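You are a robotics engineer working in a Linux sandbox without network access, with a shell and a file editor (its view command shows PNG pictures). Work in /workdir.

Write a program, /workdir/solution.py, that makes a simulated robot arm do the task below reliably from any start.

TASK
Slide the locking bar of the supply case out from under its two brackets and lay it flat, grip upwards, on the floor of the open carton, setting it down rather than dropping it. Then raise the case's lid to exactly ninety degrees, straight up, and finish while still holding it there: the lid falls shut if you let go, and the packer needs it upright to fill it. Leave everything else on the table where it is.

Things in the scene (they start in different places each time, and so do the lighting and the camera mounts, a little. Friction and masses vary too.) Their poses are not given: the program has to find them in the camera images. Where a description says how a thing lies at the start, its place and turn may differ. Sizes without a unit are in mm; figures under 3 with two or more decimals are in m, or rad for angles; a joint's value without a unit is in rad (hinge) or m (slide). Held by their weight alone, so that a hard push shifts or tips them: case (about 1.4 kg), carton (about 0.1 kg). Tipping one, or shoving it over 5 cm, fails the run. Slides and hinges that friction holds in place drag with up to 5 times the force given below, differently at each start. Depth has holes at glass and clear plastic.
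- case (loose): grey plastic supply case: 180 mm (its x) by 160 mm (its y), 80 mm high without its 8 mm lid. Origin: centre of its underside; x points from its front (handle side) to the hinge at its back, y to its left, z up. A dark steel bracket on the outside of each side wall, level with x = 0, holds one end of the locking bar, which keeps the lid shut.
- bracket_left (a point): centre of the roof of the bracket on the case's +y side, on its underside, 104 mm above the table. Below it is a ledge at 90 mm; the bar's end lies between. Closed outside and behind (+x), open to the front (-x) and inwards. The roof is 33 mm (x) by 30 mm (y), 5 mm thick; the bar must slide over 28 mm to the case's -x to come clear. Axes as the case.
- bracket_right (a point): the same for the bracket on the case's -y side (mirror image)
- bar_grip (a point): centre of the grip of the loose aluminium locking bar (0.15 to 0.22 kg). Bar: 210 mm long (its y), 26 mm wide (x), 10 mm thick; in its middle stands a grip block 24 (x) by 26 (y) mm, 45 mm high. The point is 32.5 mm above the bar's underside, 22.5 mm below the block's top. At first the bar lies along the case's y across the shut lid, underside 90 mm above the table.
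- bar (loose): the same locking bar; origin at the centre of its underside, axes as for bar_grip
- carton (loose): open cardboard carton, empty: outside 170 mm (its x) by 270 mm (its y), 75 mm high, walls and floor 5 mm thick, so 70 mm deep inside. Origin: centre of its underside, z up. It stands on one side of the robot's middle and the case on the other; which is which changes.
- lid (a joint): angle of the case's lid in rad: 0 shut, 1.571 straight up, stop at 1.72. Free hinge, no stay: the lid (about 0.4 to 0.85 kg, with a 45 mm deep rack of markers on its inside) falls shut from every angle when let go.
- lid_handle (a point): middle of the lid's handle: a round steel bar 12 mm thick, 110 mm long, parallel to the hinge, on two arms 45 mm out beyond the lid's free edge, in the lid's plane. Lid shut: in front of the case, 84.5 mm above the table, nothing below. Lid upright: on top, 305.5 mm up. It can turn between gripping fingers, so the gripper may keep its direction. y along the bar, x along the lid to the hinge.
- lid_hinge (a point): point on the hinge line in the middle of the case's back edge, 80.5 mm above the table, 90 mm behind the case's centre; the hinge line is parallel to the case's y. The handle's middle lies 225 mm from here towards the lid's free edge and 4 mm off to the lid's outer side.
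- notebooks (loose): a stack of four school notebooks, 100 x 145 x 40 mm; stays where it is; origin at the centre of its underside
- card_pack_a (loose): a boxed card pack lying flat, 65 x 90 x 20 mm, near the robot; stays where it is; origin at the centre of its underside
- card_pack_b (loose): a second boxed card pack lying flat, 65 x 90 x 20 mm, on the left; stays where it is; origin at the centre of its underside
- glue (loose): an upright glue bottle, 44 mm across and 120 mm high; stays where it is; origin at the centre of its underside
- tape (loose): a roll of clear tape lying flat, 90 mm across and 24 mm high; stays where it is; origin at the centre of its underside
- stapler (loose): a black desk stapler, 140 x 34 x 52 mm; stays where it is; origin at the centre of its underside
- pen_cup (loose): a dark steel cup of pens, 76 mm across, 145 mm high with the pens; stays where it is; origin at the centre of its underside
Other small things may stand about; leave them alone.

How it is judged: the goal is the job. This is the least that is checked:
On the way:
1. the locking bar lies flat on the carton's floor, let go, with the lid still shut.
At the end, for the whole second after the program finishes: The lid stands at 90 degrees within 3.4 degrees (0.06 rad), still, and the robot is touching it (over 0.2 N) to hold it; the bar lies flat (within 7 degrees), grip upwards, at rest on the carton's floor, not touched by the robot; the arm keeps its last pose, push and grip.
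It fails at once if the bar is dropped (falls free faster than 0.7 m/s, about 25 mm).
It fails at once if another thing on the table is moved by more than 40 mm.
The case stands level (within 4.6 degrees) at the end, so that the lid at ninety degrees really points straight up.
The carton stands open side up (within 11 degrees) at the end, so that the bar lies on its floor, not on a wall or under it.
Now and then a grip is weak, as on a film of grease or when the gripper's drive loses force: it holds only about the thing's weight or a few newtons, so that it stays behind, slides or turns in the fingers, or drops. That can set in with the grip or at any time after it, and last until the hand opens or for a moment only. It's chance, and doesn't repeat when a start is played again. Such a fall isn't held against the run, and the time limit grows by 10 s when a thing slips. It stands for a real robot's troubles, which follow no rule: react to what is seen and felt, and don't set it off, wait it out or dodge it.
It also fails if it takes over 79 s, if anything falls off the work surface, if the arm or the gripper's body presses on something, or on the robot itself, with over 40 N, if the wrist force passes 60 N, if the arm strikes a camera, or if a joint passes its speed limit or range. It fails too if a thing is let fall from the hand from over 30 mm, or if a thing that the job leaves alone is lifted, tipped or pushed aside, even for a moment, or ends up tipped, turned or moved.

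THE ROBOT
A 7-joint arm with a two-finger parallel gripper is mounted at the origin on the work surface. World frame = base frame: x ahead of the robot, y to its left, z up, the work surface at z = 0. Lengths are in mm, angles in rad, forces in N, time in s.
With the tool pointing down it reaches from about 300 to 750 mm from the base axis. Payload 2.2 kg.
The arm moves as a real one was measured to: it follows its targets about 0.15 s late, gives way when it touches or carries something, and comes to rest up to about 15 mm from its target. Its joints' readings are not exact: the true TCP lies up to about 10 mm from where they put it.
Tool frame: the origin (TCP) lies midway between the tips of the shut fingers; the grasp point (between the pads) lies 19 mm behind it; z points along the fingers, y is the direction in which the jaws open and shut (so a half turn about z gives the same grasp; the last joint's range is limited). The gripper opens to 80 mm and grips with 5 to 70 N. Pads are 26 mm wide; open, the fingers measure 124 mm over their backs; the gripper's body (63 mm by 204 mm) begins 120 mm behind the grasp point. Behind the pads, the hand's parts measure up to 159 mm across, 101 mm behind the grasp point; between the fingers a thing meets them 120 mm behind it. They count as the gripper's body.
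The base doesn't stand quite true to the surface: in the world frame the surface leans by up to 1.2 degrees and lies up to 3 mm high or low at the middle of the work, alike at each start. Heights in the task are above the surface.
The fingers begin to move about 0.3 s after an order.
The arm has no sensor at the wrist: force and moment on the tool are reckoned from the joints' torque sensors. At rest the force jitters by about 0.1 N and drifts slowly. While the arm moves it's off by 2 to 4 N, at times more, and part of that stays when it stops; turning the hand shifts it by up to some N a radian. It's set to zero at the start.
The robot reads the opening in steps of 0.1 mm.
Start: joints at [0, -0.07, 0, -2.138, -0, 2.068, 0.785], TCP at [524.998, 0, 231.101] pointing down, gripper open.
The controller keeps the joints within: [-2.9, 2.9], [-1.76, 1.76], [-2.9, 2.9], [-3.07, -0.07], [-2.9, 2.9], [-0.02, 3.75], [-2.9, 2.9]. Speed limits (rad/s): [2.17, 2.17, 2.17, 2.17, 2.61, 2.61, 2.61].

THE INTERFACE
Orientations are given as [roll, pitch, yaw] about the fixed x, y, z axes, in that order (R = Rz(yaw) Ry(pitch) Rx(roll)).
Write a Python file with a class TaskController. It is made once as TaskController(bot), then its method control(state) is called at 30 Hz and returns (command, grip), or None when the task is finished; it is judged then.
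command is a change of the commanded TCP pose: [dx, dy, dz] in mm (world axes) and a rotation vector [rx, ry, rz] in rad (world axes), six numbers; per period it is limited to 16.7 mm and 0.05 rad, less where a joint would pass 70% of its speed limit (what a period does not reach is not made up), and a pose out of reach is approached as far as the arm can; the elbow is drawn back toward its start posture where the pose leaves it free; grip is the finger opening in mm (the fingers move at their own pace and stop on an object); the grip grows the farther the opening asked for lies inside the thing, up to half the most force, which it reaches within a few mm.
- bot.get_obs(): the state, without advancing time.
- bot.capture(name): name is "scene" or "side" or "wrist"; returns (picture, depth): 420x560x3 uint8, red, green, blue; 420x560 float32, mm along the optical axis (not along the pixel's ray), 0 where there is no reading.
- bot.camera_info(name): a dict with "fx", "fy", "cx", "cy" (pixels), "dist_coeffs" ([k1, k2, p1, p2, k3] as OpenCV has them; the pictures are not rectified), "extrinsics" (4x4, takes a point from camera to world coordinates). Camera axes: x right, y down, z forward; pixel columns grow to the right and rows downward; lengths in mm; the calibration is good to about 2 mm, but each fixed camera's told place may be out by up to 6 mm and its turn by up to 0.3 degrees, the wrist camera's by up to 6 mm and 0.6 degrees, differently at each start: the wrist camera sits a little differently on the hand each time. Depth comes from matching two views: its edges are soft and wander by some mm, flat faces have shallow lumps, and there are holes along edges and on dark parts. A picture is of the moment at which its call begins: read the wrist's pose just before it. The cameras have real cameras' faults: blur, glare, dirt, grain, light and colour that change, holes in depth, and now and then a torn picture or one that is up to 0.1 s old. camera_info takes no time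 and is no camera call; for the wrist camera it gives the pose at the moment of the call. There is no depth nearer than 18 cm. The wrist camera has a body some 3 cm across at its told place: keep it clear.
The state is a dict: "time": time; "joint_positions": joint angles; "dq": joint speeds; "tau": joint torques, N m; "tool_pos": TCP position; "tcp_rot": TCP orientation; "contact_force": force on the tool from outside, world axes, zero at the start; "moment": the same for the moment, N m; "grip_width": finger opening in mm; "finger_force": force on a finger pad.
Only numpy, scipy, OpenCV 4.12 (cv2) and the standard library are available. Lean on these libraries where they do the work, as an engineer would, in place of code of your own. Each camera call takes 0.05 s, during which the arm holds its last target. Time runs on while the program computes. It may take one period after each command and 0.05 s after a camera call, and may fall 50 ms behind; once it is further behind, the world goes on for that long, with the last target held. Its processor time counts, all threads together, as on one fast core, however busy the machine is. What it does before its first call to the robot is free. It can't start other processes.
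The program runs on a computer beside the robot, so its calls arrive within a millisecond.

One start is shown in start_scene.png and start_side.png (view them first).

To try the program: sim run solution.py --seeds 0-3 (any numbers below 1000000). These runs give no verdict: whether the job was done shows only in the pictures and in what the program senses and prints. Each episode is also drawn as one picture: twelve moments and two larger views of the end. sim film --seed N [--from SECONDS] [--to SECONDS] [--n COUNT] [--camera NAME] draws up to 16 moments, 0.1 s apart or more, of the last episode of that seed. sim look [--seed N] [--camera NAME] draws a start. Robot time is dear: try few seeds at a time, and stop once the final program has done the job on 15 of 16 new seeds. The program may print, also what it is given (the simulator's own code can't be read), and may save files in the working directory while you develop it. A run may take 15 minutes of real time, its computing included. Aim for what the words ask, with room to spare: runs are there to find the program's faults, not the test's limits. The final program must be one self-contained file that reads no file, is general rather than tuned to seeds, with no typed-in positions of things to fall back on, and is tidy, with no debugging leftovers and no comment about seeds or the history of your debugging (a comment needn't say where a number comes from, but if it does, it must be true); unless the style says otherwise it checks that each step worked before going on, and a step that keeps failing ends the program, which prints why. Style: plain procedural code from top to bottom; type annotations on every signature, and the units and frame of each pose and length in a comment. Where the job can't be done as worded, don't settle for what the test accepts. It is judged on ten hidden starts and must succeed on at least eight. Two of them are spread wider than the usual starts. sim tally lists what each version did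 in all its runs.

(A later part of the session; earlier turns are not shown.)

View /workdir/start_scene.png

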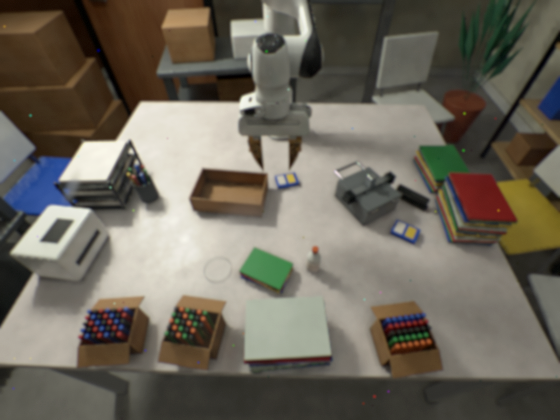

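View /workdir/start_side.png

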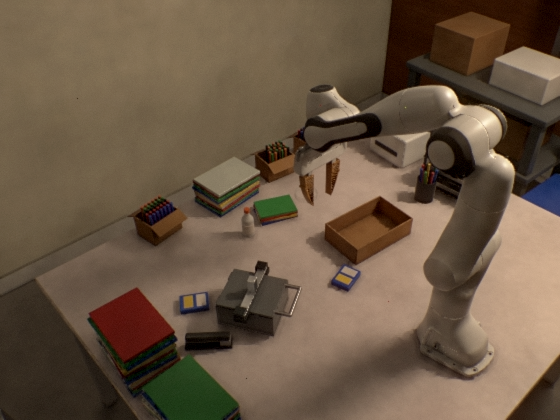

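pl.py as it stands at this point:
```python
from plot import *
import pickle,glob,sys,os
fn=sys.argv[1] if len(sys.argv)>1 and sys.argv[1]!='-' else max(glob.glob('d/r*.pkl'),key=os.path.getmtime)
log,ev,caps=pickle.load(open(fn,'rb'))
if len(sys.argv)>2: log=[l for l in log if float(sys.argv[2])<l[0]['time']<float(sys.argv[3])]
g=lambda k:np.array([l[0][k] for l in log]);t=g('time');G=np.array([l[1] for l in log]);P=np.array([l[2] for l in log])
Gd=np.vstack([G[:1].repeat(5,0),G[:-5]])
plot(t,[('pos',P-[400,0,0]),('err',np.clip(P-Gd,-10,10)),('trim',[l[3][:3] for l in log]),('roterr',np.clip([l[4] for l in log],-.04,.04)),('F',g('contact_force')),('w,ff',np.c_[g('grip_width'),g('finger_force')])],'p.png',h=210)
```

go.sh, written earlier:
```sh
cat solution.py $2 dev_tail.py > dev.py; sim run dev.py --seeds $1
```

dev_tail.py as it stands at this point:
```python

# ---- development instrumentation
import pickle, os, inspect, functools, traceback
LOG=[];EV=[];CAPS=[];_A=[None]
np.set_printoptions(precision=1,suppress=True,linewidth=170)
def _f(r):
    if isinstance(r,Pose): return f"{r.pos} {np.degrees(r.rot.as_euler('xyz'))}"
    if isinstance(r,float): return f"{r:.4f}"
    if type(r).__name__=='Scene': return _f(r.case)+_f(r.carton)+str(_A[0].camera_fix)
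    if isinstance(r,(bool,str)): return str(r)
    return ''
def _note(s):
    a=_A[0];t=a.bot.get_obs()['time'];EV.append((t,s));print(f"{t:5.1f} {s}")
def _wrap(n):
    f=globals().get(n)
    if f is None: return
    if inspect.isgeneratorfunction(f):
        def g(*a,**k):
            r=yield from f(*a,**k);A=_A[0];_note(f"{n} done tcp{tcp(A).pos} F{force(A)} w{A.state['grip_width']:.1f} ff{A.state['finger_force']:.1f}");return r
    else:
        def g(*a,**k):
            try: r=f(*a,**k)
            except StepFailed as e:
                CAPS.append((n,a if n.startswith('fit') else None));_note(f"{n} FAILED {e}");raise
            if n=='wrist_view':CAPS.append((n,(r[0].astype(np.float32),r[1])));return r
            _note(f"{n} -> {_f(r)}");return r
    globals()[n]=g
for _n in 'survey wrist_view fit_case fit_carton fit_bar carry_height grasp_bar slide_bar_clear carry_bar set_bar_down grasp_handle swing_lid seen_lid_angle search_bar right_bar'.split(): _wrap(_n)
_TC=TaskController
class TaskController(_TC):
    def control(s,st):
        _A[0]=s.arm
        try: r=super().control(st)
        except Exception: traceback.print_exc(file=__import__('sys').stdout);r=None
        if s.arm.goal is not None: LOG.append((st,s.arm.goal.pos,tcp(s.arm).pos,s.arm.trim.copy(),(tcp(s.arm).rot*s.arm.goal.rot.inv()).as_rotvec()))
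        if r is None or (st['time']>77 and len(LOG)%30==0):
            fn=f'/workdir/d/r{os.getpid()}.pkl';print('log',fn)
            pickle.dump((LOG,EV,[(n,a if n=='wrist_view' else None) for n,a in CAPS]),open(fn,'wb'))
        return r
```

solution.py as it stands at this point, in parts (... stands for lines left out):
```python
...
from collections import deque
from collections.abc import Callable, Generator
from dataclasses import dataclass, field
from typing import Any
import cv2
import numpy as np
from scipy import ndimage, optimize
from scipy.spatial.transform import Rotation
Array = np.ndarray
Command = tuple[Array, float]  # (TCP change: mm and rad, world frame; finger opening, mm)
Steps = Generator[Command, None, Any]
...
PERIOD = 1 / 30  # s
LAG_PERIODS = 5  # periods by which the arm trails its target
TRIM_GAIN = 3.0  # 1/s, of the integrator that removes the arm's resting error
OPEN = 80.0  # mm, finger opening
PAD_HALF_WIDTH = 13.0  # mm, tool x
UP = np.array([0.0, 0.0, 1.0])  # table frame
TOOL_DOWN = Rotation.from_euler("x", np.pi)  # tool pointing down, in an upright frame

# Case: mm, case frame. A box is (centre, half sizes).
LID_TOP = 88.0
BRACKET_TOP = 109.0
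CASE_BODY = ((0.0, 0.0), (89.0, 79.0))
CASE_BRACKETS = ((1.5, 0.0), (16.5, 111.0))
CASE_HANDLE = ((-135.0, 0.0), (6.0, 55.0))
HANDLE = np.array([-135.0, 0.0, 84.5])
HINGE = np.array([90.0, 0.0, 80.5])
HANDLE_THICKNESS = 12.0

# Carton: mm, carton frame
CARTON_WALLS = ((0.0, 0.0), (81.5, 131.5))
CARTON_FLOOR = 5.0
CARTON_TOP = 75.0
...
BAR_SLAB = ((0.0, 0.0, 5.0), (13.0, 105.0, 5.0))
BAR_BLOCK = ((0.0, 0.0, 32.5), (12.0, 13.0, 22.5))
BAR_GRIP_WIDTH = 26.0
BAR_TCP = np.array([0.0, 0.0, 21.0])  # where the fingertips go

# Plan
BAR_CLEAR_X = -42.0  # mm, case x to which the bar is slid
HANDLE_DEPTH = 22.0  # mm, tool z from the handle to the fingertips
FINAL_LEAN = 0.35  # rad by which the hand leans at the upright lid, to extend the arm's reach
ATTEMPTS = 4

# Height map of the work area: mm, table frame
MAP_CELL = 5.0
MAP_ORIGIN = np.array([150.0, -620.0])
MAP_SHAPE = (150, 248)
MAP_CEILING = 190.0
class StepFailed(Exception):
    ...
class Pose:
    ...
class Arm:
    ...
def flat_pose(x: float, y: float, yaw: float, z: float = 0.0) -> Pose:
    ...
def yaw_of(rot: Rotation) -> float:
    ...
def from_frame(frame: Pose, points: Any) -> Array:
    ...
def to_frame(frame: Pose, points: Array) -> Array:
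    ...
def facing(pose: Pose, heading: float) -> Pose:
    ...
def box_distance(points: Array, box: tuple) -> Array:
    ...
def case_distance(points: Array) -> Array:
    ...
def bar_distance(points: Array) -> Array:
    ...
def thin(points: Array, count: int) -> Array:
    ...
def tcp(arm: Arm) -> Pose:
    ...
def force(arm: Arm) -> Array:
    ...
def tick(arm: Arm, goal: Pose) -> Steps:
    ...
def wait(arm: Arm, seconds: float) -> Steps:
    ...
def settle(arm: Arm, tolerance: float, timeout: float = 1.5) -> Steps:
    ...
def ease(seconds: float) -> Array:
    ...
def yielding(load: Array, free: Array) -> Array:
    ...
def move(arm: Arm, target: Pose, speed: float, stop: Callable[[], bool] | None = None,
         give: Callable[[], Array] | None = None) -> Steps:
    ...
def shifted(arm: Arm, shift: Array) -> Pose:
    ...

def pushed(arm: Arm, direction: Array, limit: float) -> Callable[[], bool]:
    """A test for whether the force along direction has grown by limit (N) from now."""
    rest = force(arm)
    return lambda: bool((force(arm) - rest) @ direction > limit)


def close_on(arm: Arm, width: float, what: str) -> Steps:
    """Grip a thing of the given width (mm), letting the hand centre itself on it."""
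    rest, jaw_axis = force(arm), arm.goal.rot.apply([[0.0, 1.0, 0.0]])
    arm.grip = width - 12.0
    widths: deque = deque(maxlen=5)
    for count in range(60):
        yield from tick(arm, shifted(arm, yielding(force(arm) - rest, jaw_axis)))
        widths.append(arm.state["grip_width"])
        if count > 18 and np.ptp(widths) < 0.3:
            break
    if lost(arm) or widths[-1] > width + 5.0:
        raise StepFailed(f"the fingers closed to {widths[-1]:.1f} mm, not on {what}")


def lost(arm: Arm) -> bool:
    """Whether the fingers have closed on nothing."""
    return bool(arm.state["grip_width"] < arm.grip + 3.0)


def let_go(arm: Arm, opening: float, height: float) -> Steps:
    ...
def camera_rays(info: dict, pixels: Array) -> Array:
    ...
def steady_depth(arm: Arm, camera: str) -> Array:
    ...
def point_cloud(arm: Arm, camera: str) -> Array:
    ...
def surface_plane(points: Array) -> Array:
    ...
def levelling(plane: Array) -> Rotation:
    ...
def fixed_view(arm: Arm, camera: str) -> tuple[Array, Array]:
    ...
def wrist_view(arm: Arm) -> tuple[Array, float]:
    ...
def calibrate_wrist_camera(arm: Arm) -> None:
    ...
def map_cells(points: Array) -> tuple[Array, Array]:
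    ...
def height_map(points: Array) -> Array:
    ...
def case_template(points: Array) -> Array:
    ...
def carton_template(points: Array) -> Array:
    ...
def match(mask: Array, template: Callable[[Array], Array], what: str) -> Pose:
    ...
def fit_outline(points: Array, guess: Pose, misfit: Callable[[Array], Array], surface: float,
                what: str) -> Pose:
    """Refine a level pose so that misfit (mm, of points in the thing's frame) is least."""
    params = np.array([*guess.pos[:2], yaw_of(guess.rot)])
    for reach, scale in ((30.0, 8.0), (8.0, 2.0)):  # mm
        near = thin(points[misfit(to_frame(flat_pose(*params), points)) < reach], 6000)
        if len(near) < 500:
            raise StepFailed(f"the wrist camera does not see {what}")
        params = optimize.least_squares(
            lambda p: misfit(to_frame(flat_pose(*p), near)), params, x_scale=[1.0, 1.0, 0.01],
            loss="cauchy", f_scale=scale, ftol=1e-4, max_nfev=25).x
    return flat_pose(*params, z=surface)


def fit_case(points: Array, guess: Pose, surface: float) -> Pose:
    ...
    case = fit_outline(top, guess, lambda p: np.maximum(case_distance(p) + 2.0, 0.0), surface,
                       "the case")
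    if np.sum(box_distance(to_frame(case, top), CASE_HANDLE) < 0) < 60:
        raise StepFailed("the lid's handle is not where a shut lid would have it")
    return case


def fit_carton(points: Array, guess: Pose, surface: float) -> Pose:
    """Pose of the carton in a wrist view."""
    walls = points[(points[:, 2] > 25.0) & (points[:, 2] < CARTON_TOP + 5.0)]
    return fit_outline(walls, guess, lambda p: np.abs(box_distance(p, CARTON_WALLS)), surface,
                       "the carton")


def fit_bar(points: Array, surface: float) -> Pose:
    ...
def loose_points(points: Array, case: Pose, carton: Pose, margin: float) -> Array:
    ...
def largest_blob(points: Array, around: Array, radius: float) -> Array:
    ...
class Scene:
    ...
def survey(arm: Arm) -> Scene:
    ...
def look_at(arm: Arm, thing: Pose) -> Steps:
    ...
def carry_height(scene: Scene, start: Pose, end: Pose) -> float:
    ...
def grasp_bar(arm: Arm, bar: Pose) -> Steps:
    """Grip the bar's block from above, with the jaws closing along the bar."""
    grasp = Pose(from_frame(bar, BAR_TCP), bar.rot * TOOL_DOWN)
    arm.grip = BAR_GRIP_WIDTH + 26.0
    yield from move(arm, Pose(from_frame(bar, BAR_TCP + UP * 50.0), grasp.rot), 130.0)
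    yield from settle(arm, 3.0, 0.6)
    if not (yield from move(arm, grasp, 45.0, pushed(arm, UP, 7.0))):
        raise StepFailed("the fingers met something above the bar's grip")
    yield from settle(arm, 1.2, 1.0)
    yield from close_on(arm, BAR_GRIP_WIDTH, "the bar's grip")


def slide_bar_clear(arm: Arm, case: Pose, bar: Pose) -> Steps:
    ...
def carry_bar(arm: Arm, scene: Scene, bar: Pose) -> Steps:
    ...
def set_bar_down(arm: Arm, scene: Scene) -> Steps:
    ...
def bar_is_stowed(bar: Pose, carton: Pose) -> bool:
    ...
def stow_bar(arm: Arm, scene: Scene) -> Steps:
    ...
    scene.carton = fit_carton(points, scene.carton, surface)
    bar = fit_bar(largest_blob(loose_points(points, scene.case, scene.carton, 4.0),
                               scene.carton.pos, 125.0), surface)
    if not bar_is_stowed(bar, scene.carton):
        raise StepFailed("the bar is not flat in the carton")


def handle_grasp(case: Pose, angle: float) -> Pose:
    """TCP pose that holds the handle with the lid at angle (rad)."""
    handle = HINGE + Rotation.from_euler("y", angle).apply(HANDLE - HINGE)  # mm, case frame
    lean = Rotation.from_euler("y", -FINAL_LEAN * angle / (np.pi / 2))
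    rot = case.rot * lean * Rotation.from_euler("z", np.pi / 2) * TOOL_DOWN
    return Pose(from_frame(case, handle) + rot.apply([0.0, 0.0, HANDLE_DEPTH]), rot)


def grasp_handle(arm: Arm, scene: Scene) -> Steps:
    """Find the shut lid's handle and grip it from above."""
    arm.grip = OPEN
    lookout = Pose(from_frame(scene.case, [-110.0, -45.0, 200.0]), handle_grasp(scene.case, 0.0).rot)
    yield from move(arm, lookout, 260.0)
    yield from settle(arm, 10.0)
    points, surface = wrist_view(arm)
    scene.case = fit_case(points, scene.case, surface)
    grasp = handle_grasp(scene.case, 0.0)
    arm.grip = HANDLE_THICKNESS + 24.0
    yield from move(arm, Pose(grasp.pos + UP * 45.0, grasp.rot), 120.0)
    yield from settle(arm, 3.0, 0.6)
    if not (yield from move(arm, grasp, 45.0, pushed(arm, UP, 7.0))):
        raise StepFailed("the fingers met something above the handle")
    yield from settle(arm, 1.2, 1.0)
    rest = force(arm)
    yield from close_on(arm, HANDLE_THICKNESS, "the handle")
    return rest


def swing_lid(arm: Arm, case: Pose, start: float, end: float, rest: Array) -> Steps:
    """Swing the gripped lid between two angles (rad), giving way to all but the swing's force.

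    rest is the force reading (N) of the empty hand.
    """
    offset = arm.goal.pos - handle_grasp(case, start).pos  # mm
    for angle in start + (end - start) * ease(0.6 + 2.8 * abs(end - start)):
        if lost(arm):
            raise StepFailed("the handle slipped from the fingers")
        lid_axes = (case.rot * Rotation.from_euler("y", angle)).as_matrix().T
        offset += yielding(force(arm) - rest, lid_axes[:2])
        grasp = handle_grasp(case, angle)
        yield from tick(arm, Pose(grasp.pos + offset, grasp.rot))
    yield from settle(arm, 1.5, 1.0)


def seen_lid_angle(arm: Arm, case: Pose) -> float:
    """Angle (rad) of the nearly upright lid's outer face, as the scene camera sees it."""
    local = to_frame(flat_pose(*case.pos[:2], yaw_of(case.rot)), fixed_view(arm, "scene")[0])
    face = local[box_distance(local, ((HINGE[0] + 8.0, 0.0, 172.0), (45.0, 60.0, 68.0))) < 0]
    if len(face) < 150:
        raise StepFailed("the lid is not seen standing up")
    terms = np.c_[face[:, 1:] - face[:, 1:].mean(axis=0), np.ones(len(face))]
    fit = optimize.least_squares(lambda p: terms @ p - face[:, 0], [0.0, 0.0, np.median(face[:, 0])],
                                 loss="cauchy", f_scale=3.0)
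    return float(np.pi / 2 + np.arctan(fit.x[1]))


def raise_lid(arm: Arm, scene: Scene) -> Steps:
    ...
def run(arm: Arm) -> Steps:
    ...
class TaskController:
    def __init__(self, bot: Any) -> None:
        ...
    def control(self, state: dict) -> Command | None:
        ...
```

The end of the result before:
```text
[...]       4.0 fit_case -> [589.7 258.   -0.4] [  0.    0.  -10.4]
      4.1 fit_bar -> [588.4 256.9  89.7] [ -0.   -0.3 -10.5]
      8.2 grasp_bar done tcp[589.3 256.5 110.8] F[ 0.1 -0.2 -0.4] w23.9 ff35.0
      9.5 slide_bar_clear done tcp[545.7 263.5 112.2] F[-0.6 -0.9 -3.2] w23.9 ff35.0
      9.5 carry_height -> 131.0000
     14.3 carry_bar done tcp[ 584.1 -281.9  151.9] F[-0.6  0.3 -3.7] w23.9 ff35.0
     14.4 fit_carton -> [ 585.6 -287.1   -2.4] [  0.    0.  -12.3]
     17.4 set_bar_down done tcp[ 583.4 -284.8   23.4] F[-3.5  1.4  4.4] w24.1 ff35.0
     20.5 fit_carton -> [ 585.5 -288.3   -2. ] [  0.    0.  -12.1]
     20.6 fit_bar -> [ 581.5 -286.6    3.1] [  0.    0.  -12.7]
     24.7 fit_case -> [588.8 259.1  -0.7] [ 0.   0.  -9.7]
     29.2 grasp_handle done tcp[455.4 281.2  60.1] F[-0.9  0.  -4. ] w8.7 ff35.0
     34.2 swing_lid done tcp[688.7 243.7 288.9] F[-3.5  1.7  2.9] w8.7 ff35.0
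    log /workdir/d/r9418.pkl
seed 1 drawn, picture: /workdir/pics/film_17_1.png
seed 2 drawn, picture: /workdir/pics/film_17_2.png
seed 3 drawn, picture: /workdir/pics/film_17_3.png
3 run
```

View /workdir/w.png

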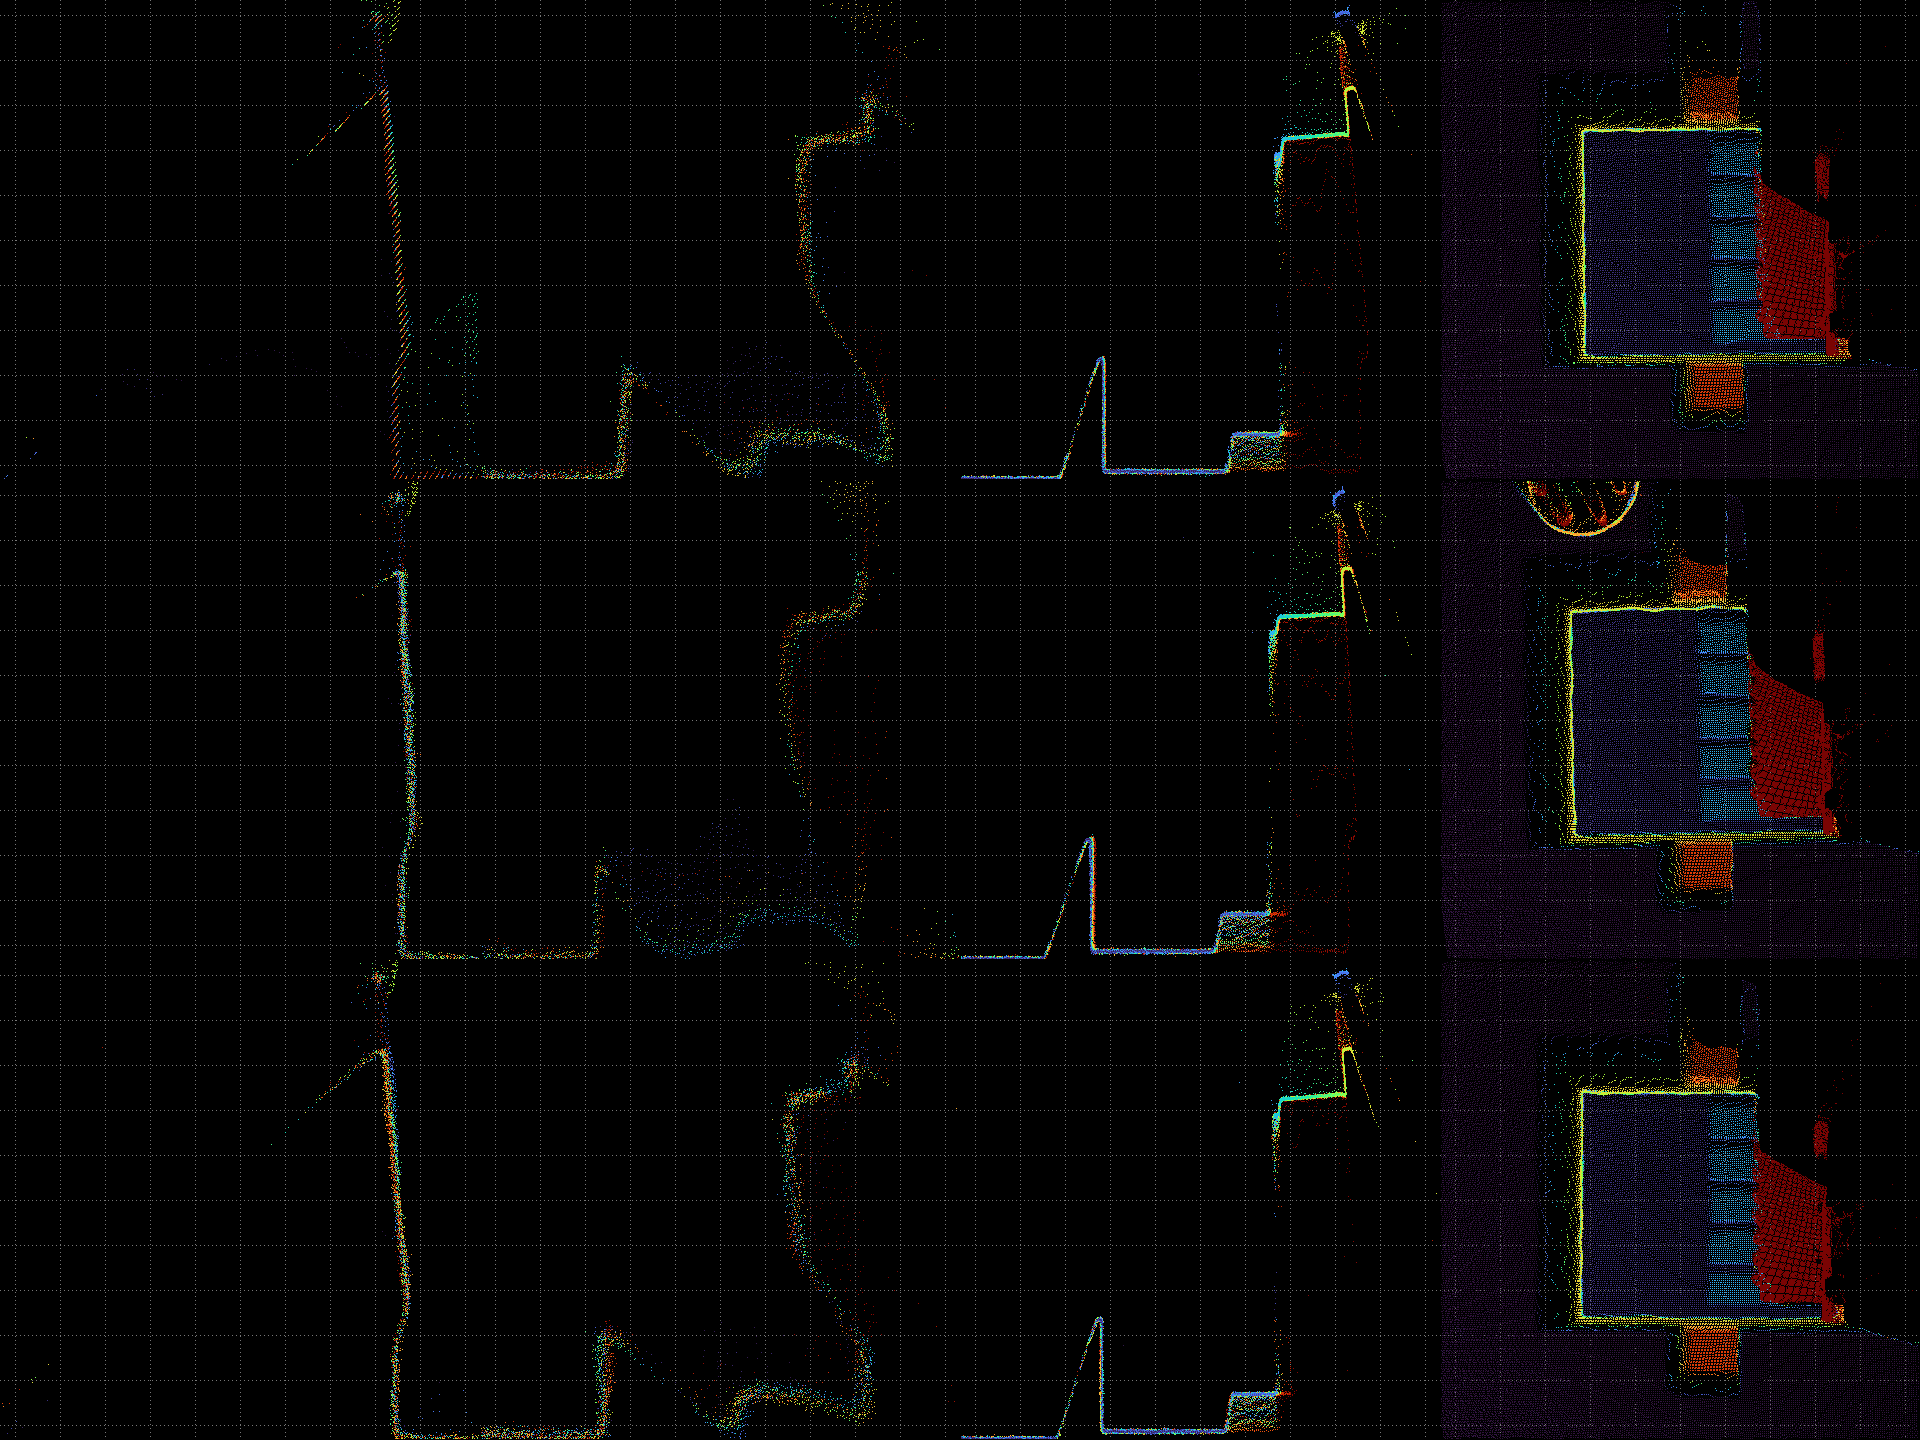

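```bash
cd /workdir; python3 pl.py d/r9418.pkl 27 36; cp p.png p0.png
python3 - <<'E'
s=open('solution.py').read()
s=s.replace("for reach, scale in ((30.0, 8.0)","for reach, scale in ((50.0, 8.0)")
s=s.replace("HANDLE = np","CASE_WALLS = ((0.0, 0.0), (87.0, 77.0))\nHANDLE = np",1) if 0 else s.replace("CASE_BRACKETS = (","CASE_WALLS = ((0.0, 0.0), (87.0, 77.0))\nCASE_BRACKETS = (",1)
s=s.replace('''def fit_carton(''','''def fit_open_case(points: Array, guess: Pose, surface: float) -> Pose:
    """Pose of the open case in a wrist view, from its front and side walls."""
    walls = points[(points[:, 2] > 45.0) & (points[:, 2] < 84.0)]
    walls = walls[to_frame(guess, walls)[:, 0] < 40.0]
    return fit_outline(walls, guess, lambda p: np.abs(box_distance(p, CASE_WALLS)), surface,
                       "the open case")


def fit_carton(''',1)
s=s.replace('''def seen_lid_angle(''','''def held_lid_angle(arm: Arm, case: Pose) -> float:
    """Angle (rad) at which the lid's handle lies midway between the jaws."""
    hand = tcp(arm)
    return optimize.brentq(lambda angle: to_frame(hand, handle_place(case, angle))[1], 0.8, 2.2)


def seen_lid_angle(''',1)
s=s.replace('''def handle_grasp(''','''def handle_place(case: Pose, angle: float) -> Array:
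    """Middle of the handle (mm) with the lid at angle (rad)."""
    return from_frame(case, HINGE + Rotation.from_euler("y", angle).apply(HANDLE - HINGE))


def handle_grasp(''',1)
s=s.replace('''    handle = HINGE + Rotation.from_euler("y", angle).apply(HANDLE - HINGE)  # mm, case frame\n''','').replace("Pose(from_frame(case, handle) +","Pose(handle_place(case, angle) +")
open('solution.py','w').write(s)
E
sed -i 's/seen_lid_angle search/seen_lid_angle held_lid_angle fit_open_case search/' dev_tail.py
cat > x1.py <<'E'
def lost(arm): return arm.state['grip_width']<3
def yielding(l,f): return np.zeros(3)
def raise_lid(arm, scene):
    rest = yield from grasp_handle(arm, scene)
    for g in (5,7,8,9,10,11,11.5,12,11.5,11,10.5):
        arm.grip=g;yield from wait(arm,.6);print(g,arm.state['grip_width'],arm.state['finger_force'])
    yield from swing_lid(arm, scene.case, 0.0, np.pi / 2, rest)
    p,s=wrist_view(arm);c=fit_open_case(p,scene.case,s);held_lid_angle(arm,c);seen_lid_angle(arm,c)
def stow_bar(arm,scene,f=stow_bar): yield from f(arm,scene)
E
sh go.sh 3-3 x1.py; python3 pl.py - 34 50; python3 -c "
import cv2,numpy as np;a=cv2.imread('p0.png');b=cv2.imread('p.png');cv2.imwrite('p.png',np.vstack([a[210:1050],b[210:]]))"
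```

View /workdir/p.png

```text
seed 3: ran (42.31 s, 0.59 s of it while the program computed)
  peaks (forces smoothed over 0.04 s; joint_speed as a share of its limit): {'wrist_N': 7.14, 'joint_speed': 0.26}
  printed:
      0.7 survey -> [587.5 257.5   0. ] [  0.   0. -10.][ 582.5 -282.5    0. ] [  0.   0. -10.][0.4 1.5 0. ]
      4.0 fit_case -> [589.8 258.   -0.4] [  0.    0.  -10.5]
      4.1 fit_bar -> [588.5 257.3  89.7] [ -0.   -0.5 -10.5]
      8.2 grasp_bar done tcp[589.  256.6 110.9] F[ 0.4 -0.1 -0.4] w23.9 ff35.0
      9.4 slide_bar_clear done tcp[545.8 264.1 112.2] F[-0.8 -0.8 -3.5] w23.9 ff35.0
      9.4 carry_height -> 131.0000
     14.2 carry_bar done tcp[ 584.4 -281.8  152.3] F[-0.4  0.5 -3.4] w23.9 ff35.0
     14.3 fit_carton -> [ 585.6 -287.1   -2.3] [  0.    0.  -12.3]
     17.3 set_bar_down done tcp[ 583.4 -284.8   23.5] F[-4.2  1.9 13.2] w24.1 ff35.0
     20.4 fit_carton -> [ 585.4 -288.3   -2. ] [  0.   0. -12.]
     20.5 fit_bar -> [ 582.5 -287.4    3.1] [ -0.    0.3 -12.7]
     24.6 fit_case -> [588.7 258.9  -0.7] [ 0.   0.  -9.7]
     29.1 grasp_handle done tcp[455.3 281.1  60.1] F[-0.8  0.1 -4.8] w8.7 ff35.0
    5 8.694 34.99743416905403
    7 8.694 35.003619343042374
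    8 8.694 32.45126277208328
    9 9.324 15.789689719676971
    10 10.08 4.828197433525929
    11 11.088000000000001 1.7536204308271408
    11.5 11.466000000000001 0.6441916991025209
    12 11.969999999999999 0.24121236987411976
    11.5 11.466000000000001 0.7384866219945252
    11 11.088000000000001 1.7725291103124619
    10.5 10.584 3.179236315190792
     40.7 swing_lid done tcp[689.6 241.  285. ] F[-3.1 -0.   5.4] w10.6 ff3.2
     40.8 fit_open_case -> [606.3 259.    1.8] [  0.    0.  -10.5]
     40.8 held_lid_angle -> 1.4953
     41.0 seen_lid_angle -> 1.4992
    log /workdir/d/r16023.pkl
seed 3 drawn, picture: /workdir/pics/film_18_3.png
1 run
```

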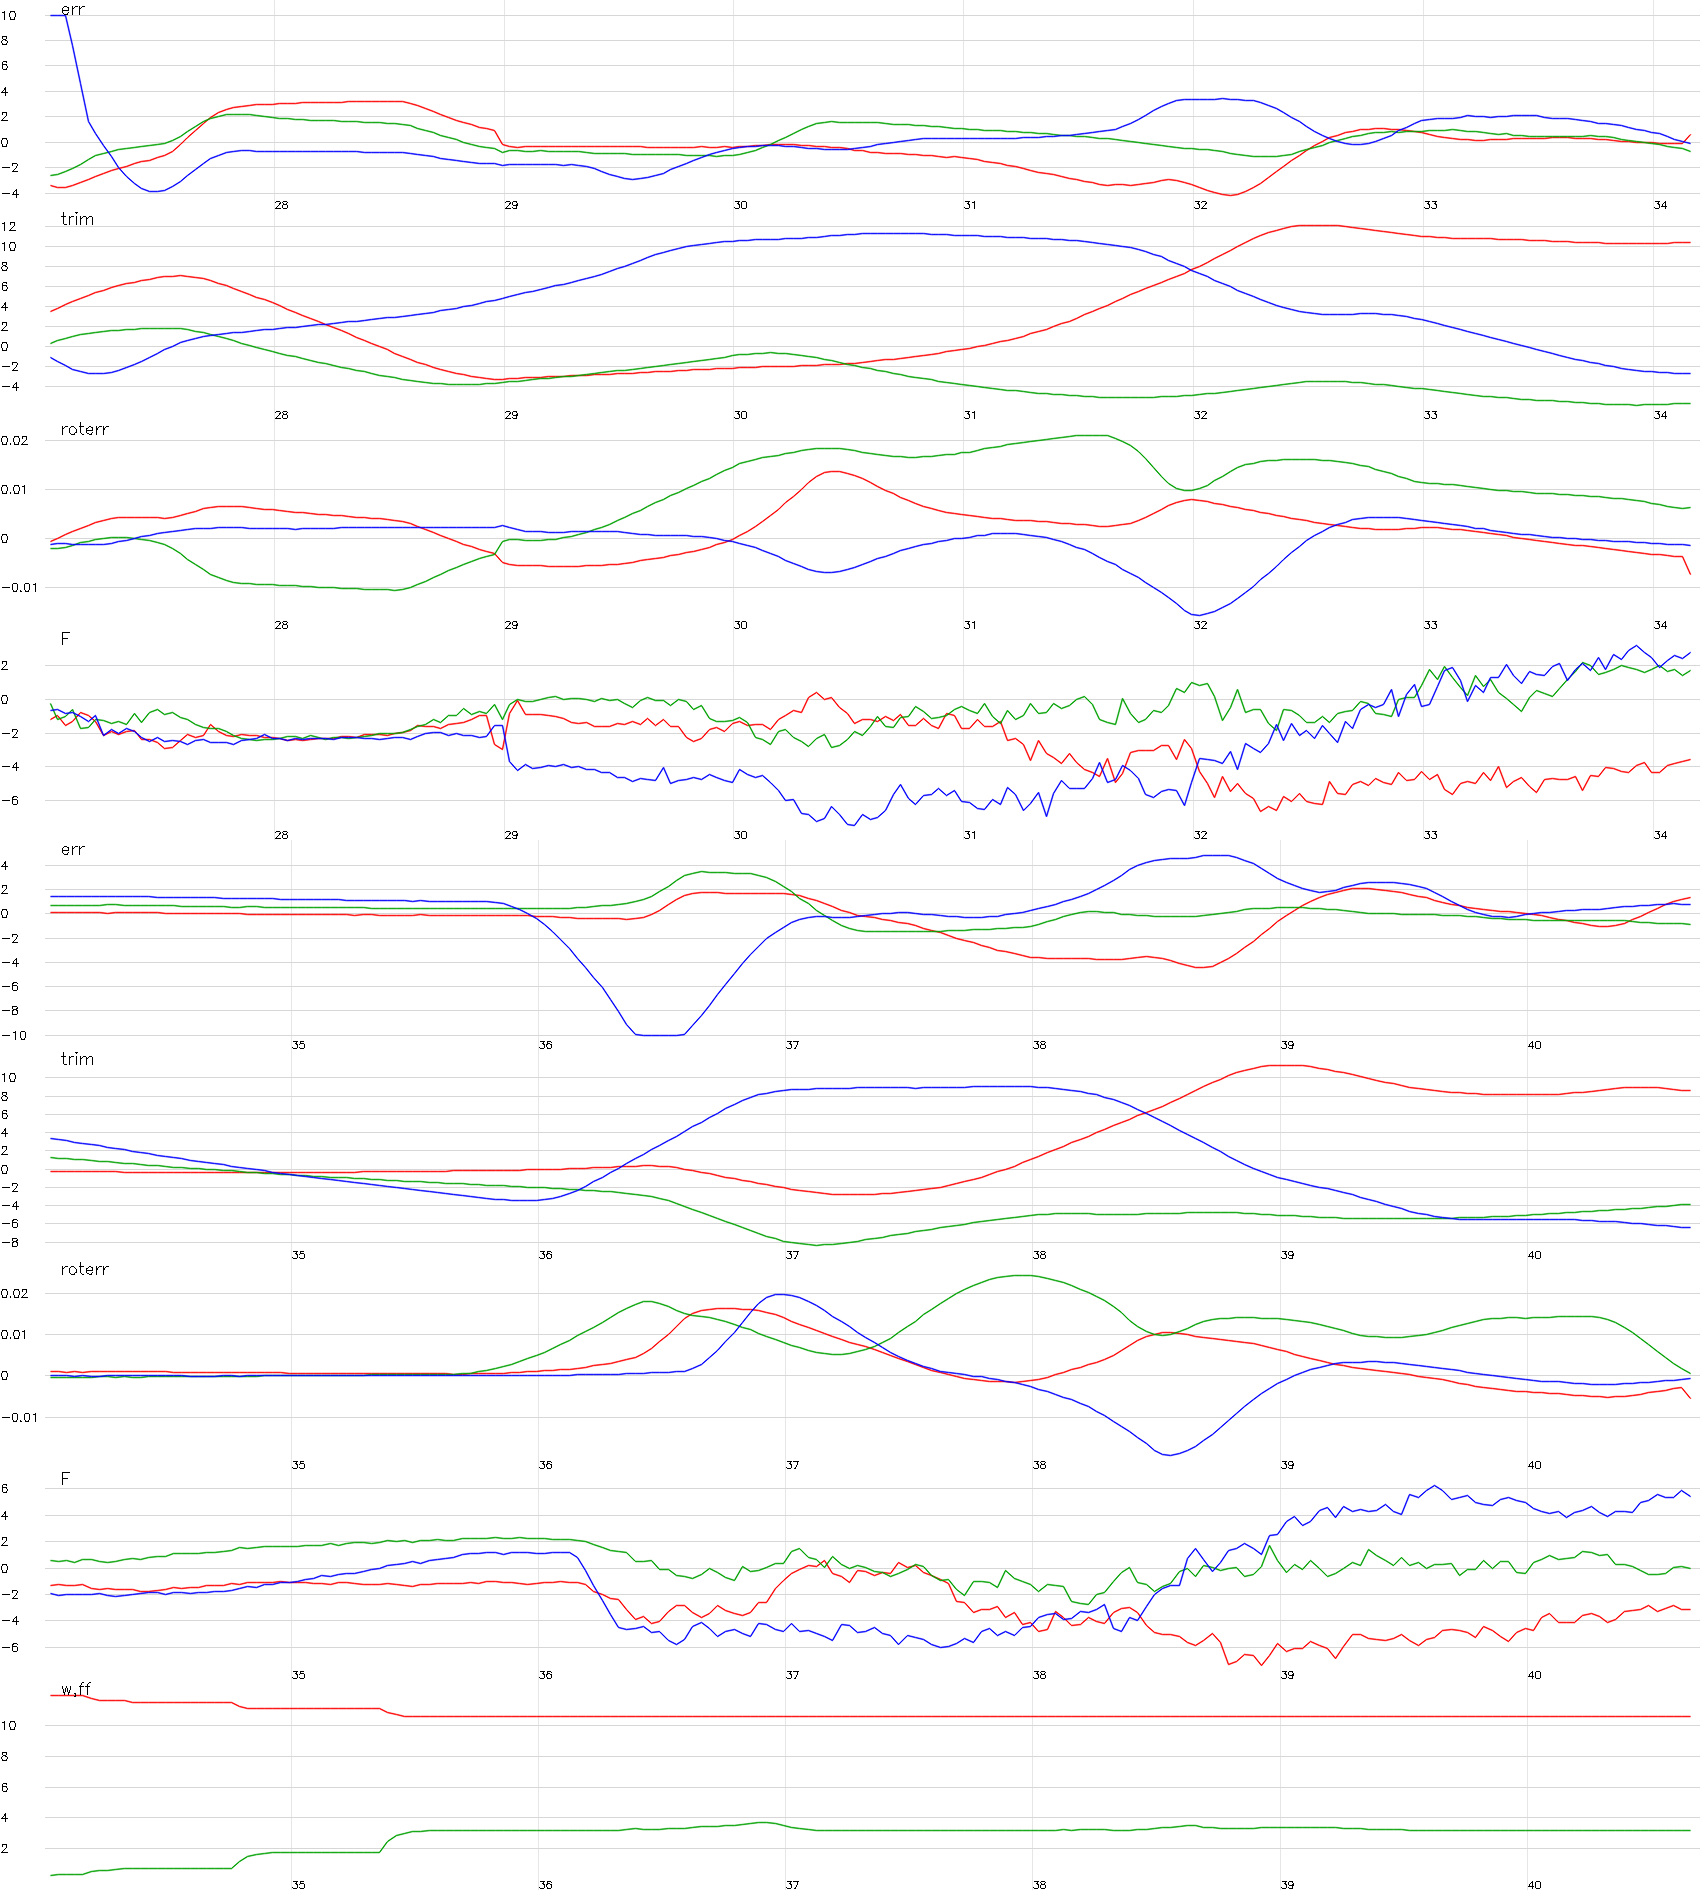

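```bash
cd /workdir; sim film --seed 3 --from 36.5 --to 42 --n 12 --camera side; sim film --seed 0 --from 27 --to 32.5 --n 12 --camera side
```

```text
picture: /workdir/pics/part_0_3.png
picture: /workdir/pics/part_1_0.png
```

View /workdir/pics/part_0_3.png

View /workdir/pics/part_1_0.png

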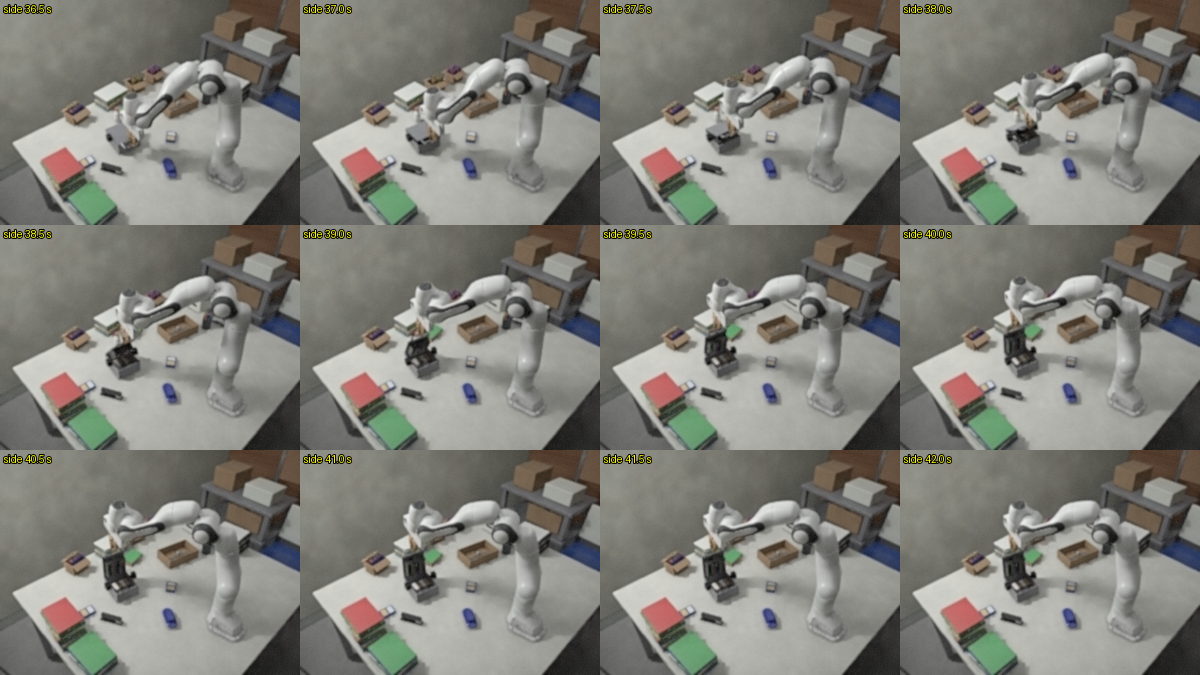

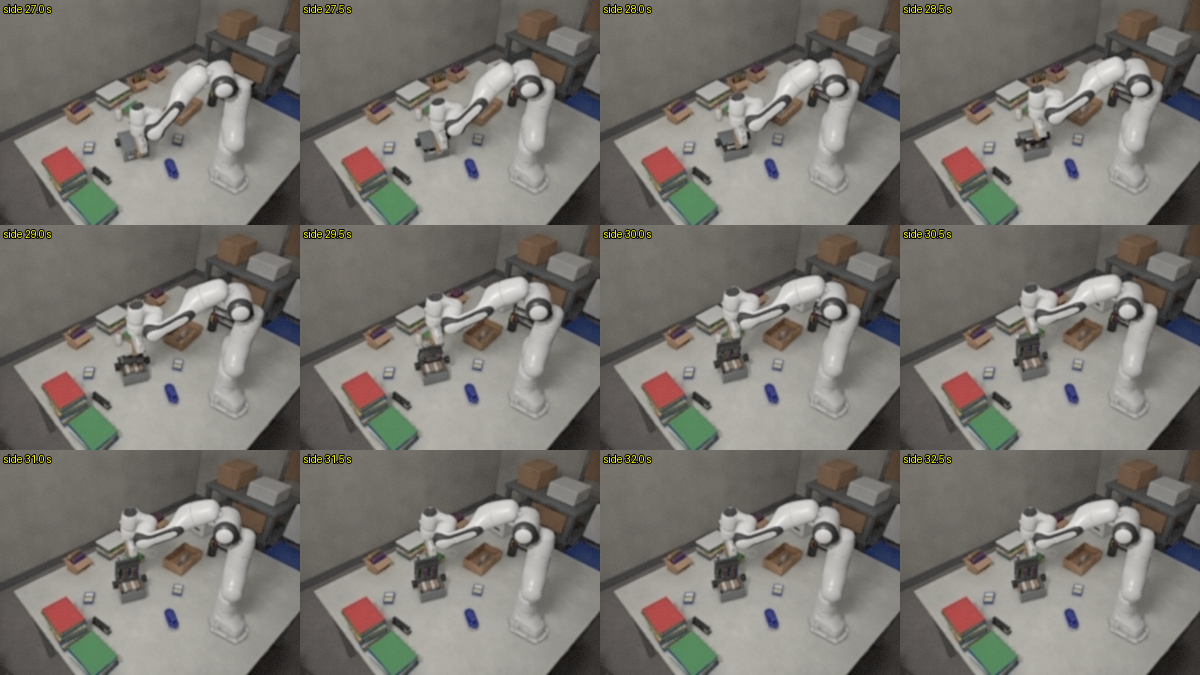

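```bash
cd /workdir; python3 - <<'E'
s=open('solution.py').read()
s=s.replace("HANDLE_DEPTH = 22.0  # mm, tool z from the handle to the fingertips","HANDLE_DEPTH = 30.0  # mm, tool z from the shut lid's handle to the fingertips\nHANDLE_SQUEEZE = 10.0  # N, light enough for the handle to turn between the pads")
a=s.index("def handle_grasp(");b=s.index("def grasp_handle(")
s=s[:a]+'''def handle_grasp(case: Pose, angle: float) -> Pose:
    """TCP pose that holds the handle with the lid at angle (rad).

    As the round handle turns under the lid's weight it rolls along a pad towards the fingertips.
    A path that ignored this would be too tight and shove the case.
    """
    lean = FINAL_LEAN * angle / (np.pi / 2)
    depth = HANDLE_DEPTH - HANDLE_THICKNESS / 2 * (angle + lean)
    rot = case.rot * Rotation.from_euler("zy", [np.pi / 2, -lean]) * TOOL_DOWN
    return Pose(handle_place(case, angle) + rot.apply([0.0, 0.0, depth]), rot)


'''+s[b:]
s=s.replace('''    yield from close_on(arm, HANDLE_THICKNESS, "the handle")
''','''    yield from close_on(arm, HANDLE_THICKNESS, 2.5, "the handle")
''').replace('close_on(arm, BAR_GRIP_WIDTH, "','close_on(arm, BAR_GRIP_WIDTH, 12.0, "').replace("def close_on(arm: Arm, width: float, what","def close_on(arm: Arm, width: float, bite: float, what").replace("arm.grip = width - 12.0","arm.grip = width - bite")
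s=s.replace("if lost(arm) or widths[-1] > width + 5.0:","if lost(arm) or abs(widths[-1] - width) > 5.0:")
s=s.replace('''return bool(arm.state["grip_width"] < arm.grip + 3.0)''','''return bool(arm.state["grip_width"] < arm.grip + 3.0 and arm.state["finger_force"] < 0.3)''')
s=s.replace('''        lid_axes =''','''        excess = np.clip(arm.state["finger_force"] - HANDLE_SQUEEZE, -10.0, 10.0)  # N
        arm.grip = float(np.clip(arm.grip + 0.1 * PERIOD * excess, 5.0, HANDLE_THICKNESS - 1.5))
        lid_axes =''')
open('solution.py','w').write(s)
E
cat > x1.py <<'E'
def raise_lid(arm, scene):
    rest = yield from grasp_handle(arm, scene)
    print(rest)
    yield from swing_lid(arm, scene.case, 0.0, np.pi / 2, rest)
    p,s=wrist_view(arm);c=fit_open_case(p,scene.case,s);held_lid_angle(arm,c);seen_lid_angle(arm,c)
    print('shift',to_frame(scene.case,c.pos),'handle in hand',to_frame(tcp(arm),handle_place(c,held_lid_angle(arm,c))))
E
sh go.sh 0-3 x1.py | grep -v -e fit_car -e carry_ -e survey
```

```text
seed 0: ran (37.13 s, 0.54 s of it while the program computed)
  peaks (forces smoothed over 0.04 s; joint_speed as a share of its limit): {'wrist_N': 7.57, 'joint_speed': 0.41}
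  printed:
      4.2 fit_case -> [498.8 263.1  -3.1] [  0.    0.  -24.9]
      4.4 fit_bar -> [499.4 264.9  87.4] [ -0.   -0.1 -25. ]
      8.8 grasp_bar done tcp[500.5 265.1 108.4] F[ 1.8  0.1 -0.3] w24.2 ff35.0
     10.3 slide_bar_clear done tcp[459.2 281.  111. ] F[ 1.6 -1.6 -1.5] w24.1 ff35.0
     18.3 set_bar_down done tcp[ 528.5 -251.6   24.9] F[-4.5  1.2  5.9] w24.2 ff35.0
     21.6 fit_bar -> [ 525.8 -253.7    4. ] [ 0.  -0.3  6.8]
     25.8 fit_case -> [499.8 265.3  -3.5] [  0.    0.  -24.6]
     30.3 grasp_handle done tcp[376.9 321.5  51.1] F[-5.5 -0.9 -0.1] w9.7 ff8.8
    [-4.7 -1.3 -1.2]
     35.5 swing_lid done tcp[591.6 221.9 282.7] F[-6.7 -2.9 -2.8] w9.7 ff9.9
     35.7 fit_open_case -> [500.  265.8   0.1] [  0.    0.  -24.5]
     35.7 held_lid_angle -> 1.5675
     35.8 seen_lid_angle -> 1.5814
     35.8 held_lid_angle -> 1.5675
    shift [-0.1  0.4  3.6] handle in hand [  1.8  -0.  -24.4]
    log /workdir/d/r18643.pkl
seed 1: ran (38.6 s, 0.58 s of it while the program computed)
  peaks (forces smoothed over 0.04 s; joint_speed as a share of its limit): {'wrist_N': 5.95, 'joint_speed': 0.69}
  printed:
      4.4 fit_case -> [ 460.5 -311.    -3.1] [ 0.   0.  16.9]
      4.5 fit_bar -> [ 457.7 -310.9   86.8] [ 0.1 -0.3 17.1]
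      8.8 grasp_bar done tcp[ 459.7 -311.9  107.2] F[1.  0.4 0.8] w24.1 ff35.0
     10.4 slide_bar_clear done tcp[ 417.3 -320.1  110.9] F[ 1.1  1.  -1.7] w23.9 ff35.0
     18.8 set_bar_down done tcp[639.2 323.3  21.9] F[-2.8 -1.6  9.2] w24.1 ff35.0
     22.2 fit_bar -> [638.8 322.7   1.4] [-0.   0.2 -3.7]
     26.7 fit_case -> [ 458.6 -311.3   -2.8] [ 0.   0.  17.6]
     31.2 grasp_handle done tcp[ 331.2 -350.7   52.5] F[ 2.   6.9 -0.3] w9.7 ff9.1
    [-0.1  6.4 -0.2]
     37.0 swing_lid done tcp[ 556.2 -280.8  284.8] F[-3.4  6.8 -0.8] w9.7 ff10.4
     37.1 fit_open_case -> [ 458.  -309.7   -2.5] [ 0.   0.  16.6]
     37.1 held_lid_angle -> 1.5786
     37.3 seen_lid_angle -> 1.5794
     37.3 held_lid_angle -> 1.5786
    shift [-0.1  1.7  0.3] handle in hand [  0.4  -0.  -19.3]
    log /workdir/d/r18648.pkl
seed 2: ran (32.5 s, 0.52 s of it while the program computed)
  peaks (forces smoothed over 0.04 s; joint_speed as a share of its limit): {'wrist_N': 5.81, 'joint_speed': 0.36}
  printed:
      2.6 fit_case -> [583.6 173.6  -8.2] [0.  0.  1.6]
      2.7 fit_bar -> [582.6 173.2  81.8] [ 0.  -0.4  1.8]
      7.1 grasp_bar done tcp[584.1 173.8 102.9] F[-0.7 -0.3  0.8] w24.1 ff35.0
      8.5 slide_bar_clear done tcp[538.3 171.6 104.9] F[ 0.4 -1.  -2.2] w24.9 ff19.9
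     15.6 set_bar_down done tcp[ 633.9 -210.8   19.4] F[-1.1  0.5  3.3] w24.9 ff19.9
     18.8 fit_bar -> [ 633.1 -211.3   -1. ] [ -0.   -0.3 -15.4]
     21.5 fit_case -> [583.8 173.1  -7.8] [0. 0. 2.]
     25.9 grasp_handle done tcp[449.  168.1  46.4] F[ 0.3  1.1 -1.7] w9.7 ff6.9
    [-0.2  0.3 -0.1]
     30.9 swing_lid done tcp[686.9 177.  278.3] F[-2.3  1.9 -0.6] w9.2 ff9.9
     31.1 fit_open_case -> [581.5 176.7  -5.6] [0.  0.  1.5]
     31.1 held_lid_angle -> 1.5864
     31.2 seen_lid_angle -> 1.5913
     31.2 held_lid_angle -> 1.5864
    shift [-2.2  3.6  2.1] handle in hand [  2.4  -0.  -22.9]
    log /workdir/d/r18646.pkl
seed 3: ran (35.82 s, 0.53 s of it while the program computed)
  peaks (forces smoothed over 0.04 s; joint_speed as a share of its limit): {'wrist_N': 6.87, 'joint_speed': 0.26}
  printed:
      4.0 fit_case -> [589.8 258.   -0.4] [  0.    0.  -10.4]
      4.1 fit_bar -> [588.3 257.2  89.7] [ -0.   -0.  -10.5]
      8.2 grasp_bar done tcp[589.5 257.7 110.4] F[ 0.4 -0.4 -0.3] w24.1 ff35.0
      9.5 slide_bar_clear done tcp[545.8 264.3 112. ] F[-0.8 -0.8 -3.5] w23.9 ff35.0
     17.4 set_bar_down done tcp[ 583.4 -284.8   23. ] F[-4.   1.6  5. ] w24.1 ff35.0
     20.6 fit_bar -> [ 581.7 -286.8    3.1] [  0.    0.3 -12.5]
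     24.6 fit_case -> [589.  259.   -0.7] [ 0.   0.  -9.9]
     29.2 grasp_handle done tcp[455.2 281.4  52.1] F[-1.7  0.1 -2.4] w9.7 ff8.9
    [-2.  -2.2 -2.5]
     34.2 swing_lid done tcp[691.8 241.8 283.8] F[-2.4 -1.3 -3.2] w9.7 ff10.0
     34.4 fit_open_case -> [590.6 261.6   2.2] [ 0.   0.  -9.4]
     34.4 held_lid_angle -> 1.5728
     34.5 seen_lid_angle -> 1.5703
     34.5 held_lid_angle -> 1.5728
    shift [1.2 2.9 2.8] handle in hand [  2.8  -0.  -25.4]
    log /workdir/d/r18647.pkl
seed 0 drawn, picture: /workdir/pics/film_22_0.png
seed 1 drawn, picture: /workdir/pics/film_22_1.png
seed 2 drawn, picture: /workdir/pics/film_22_2.png
seed 3 drawn, picture: /workdir/pics/film_22_3.png
4 run
```

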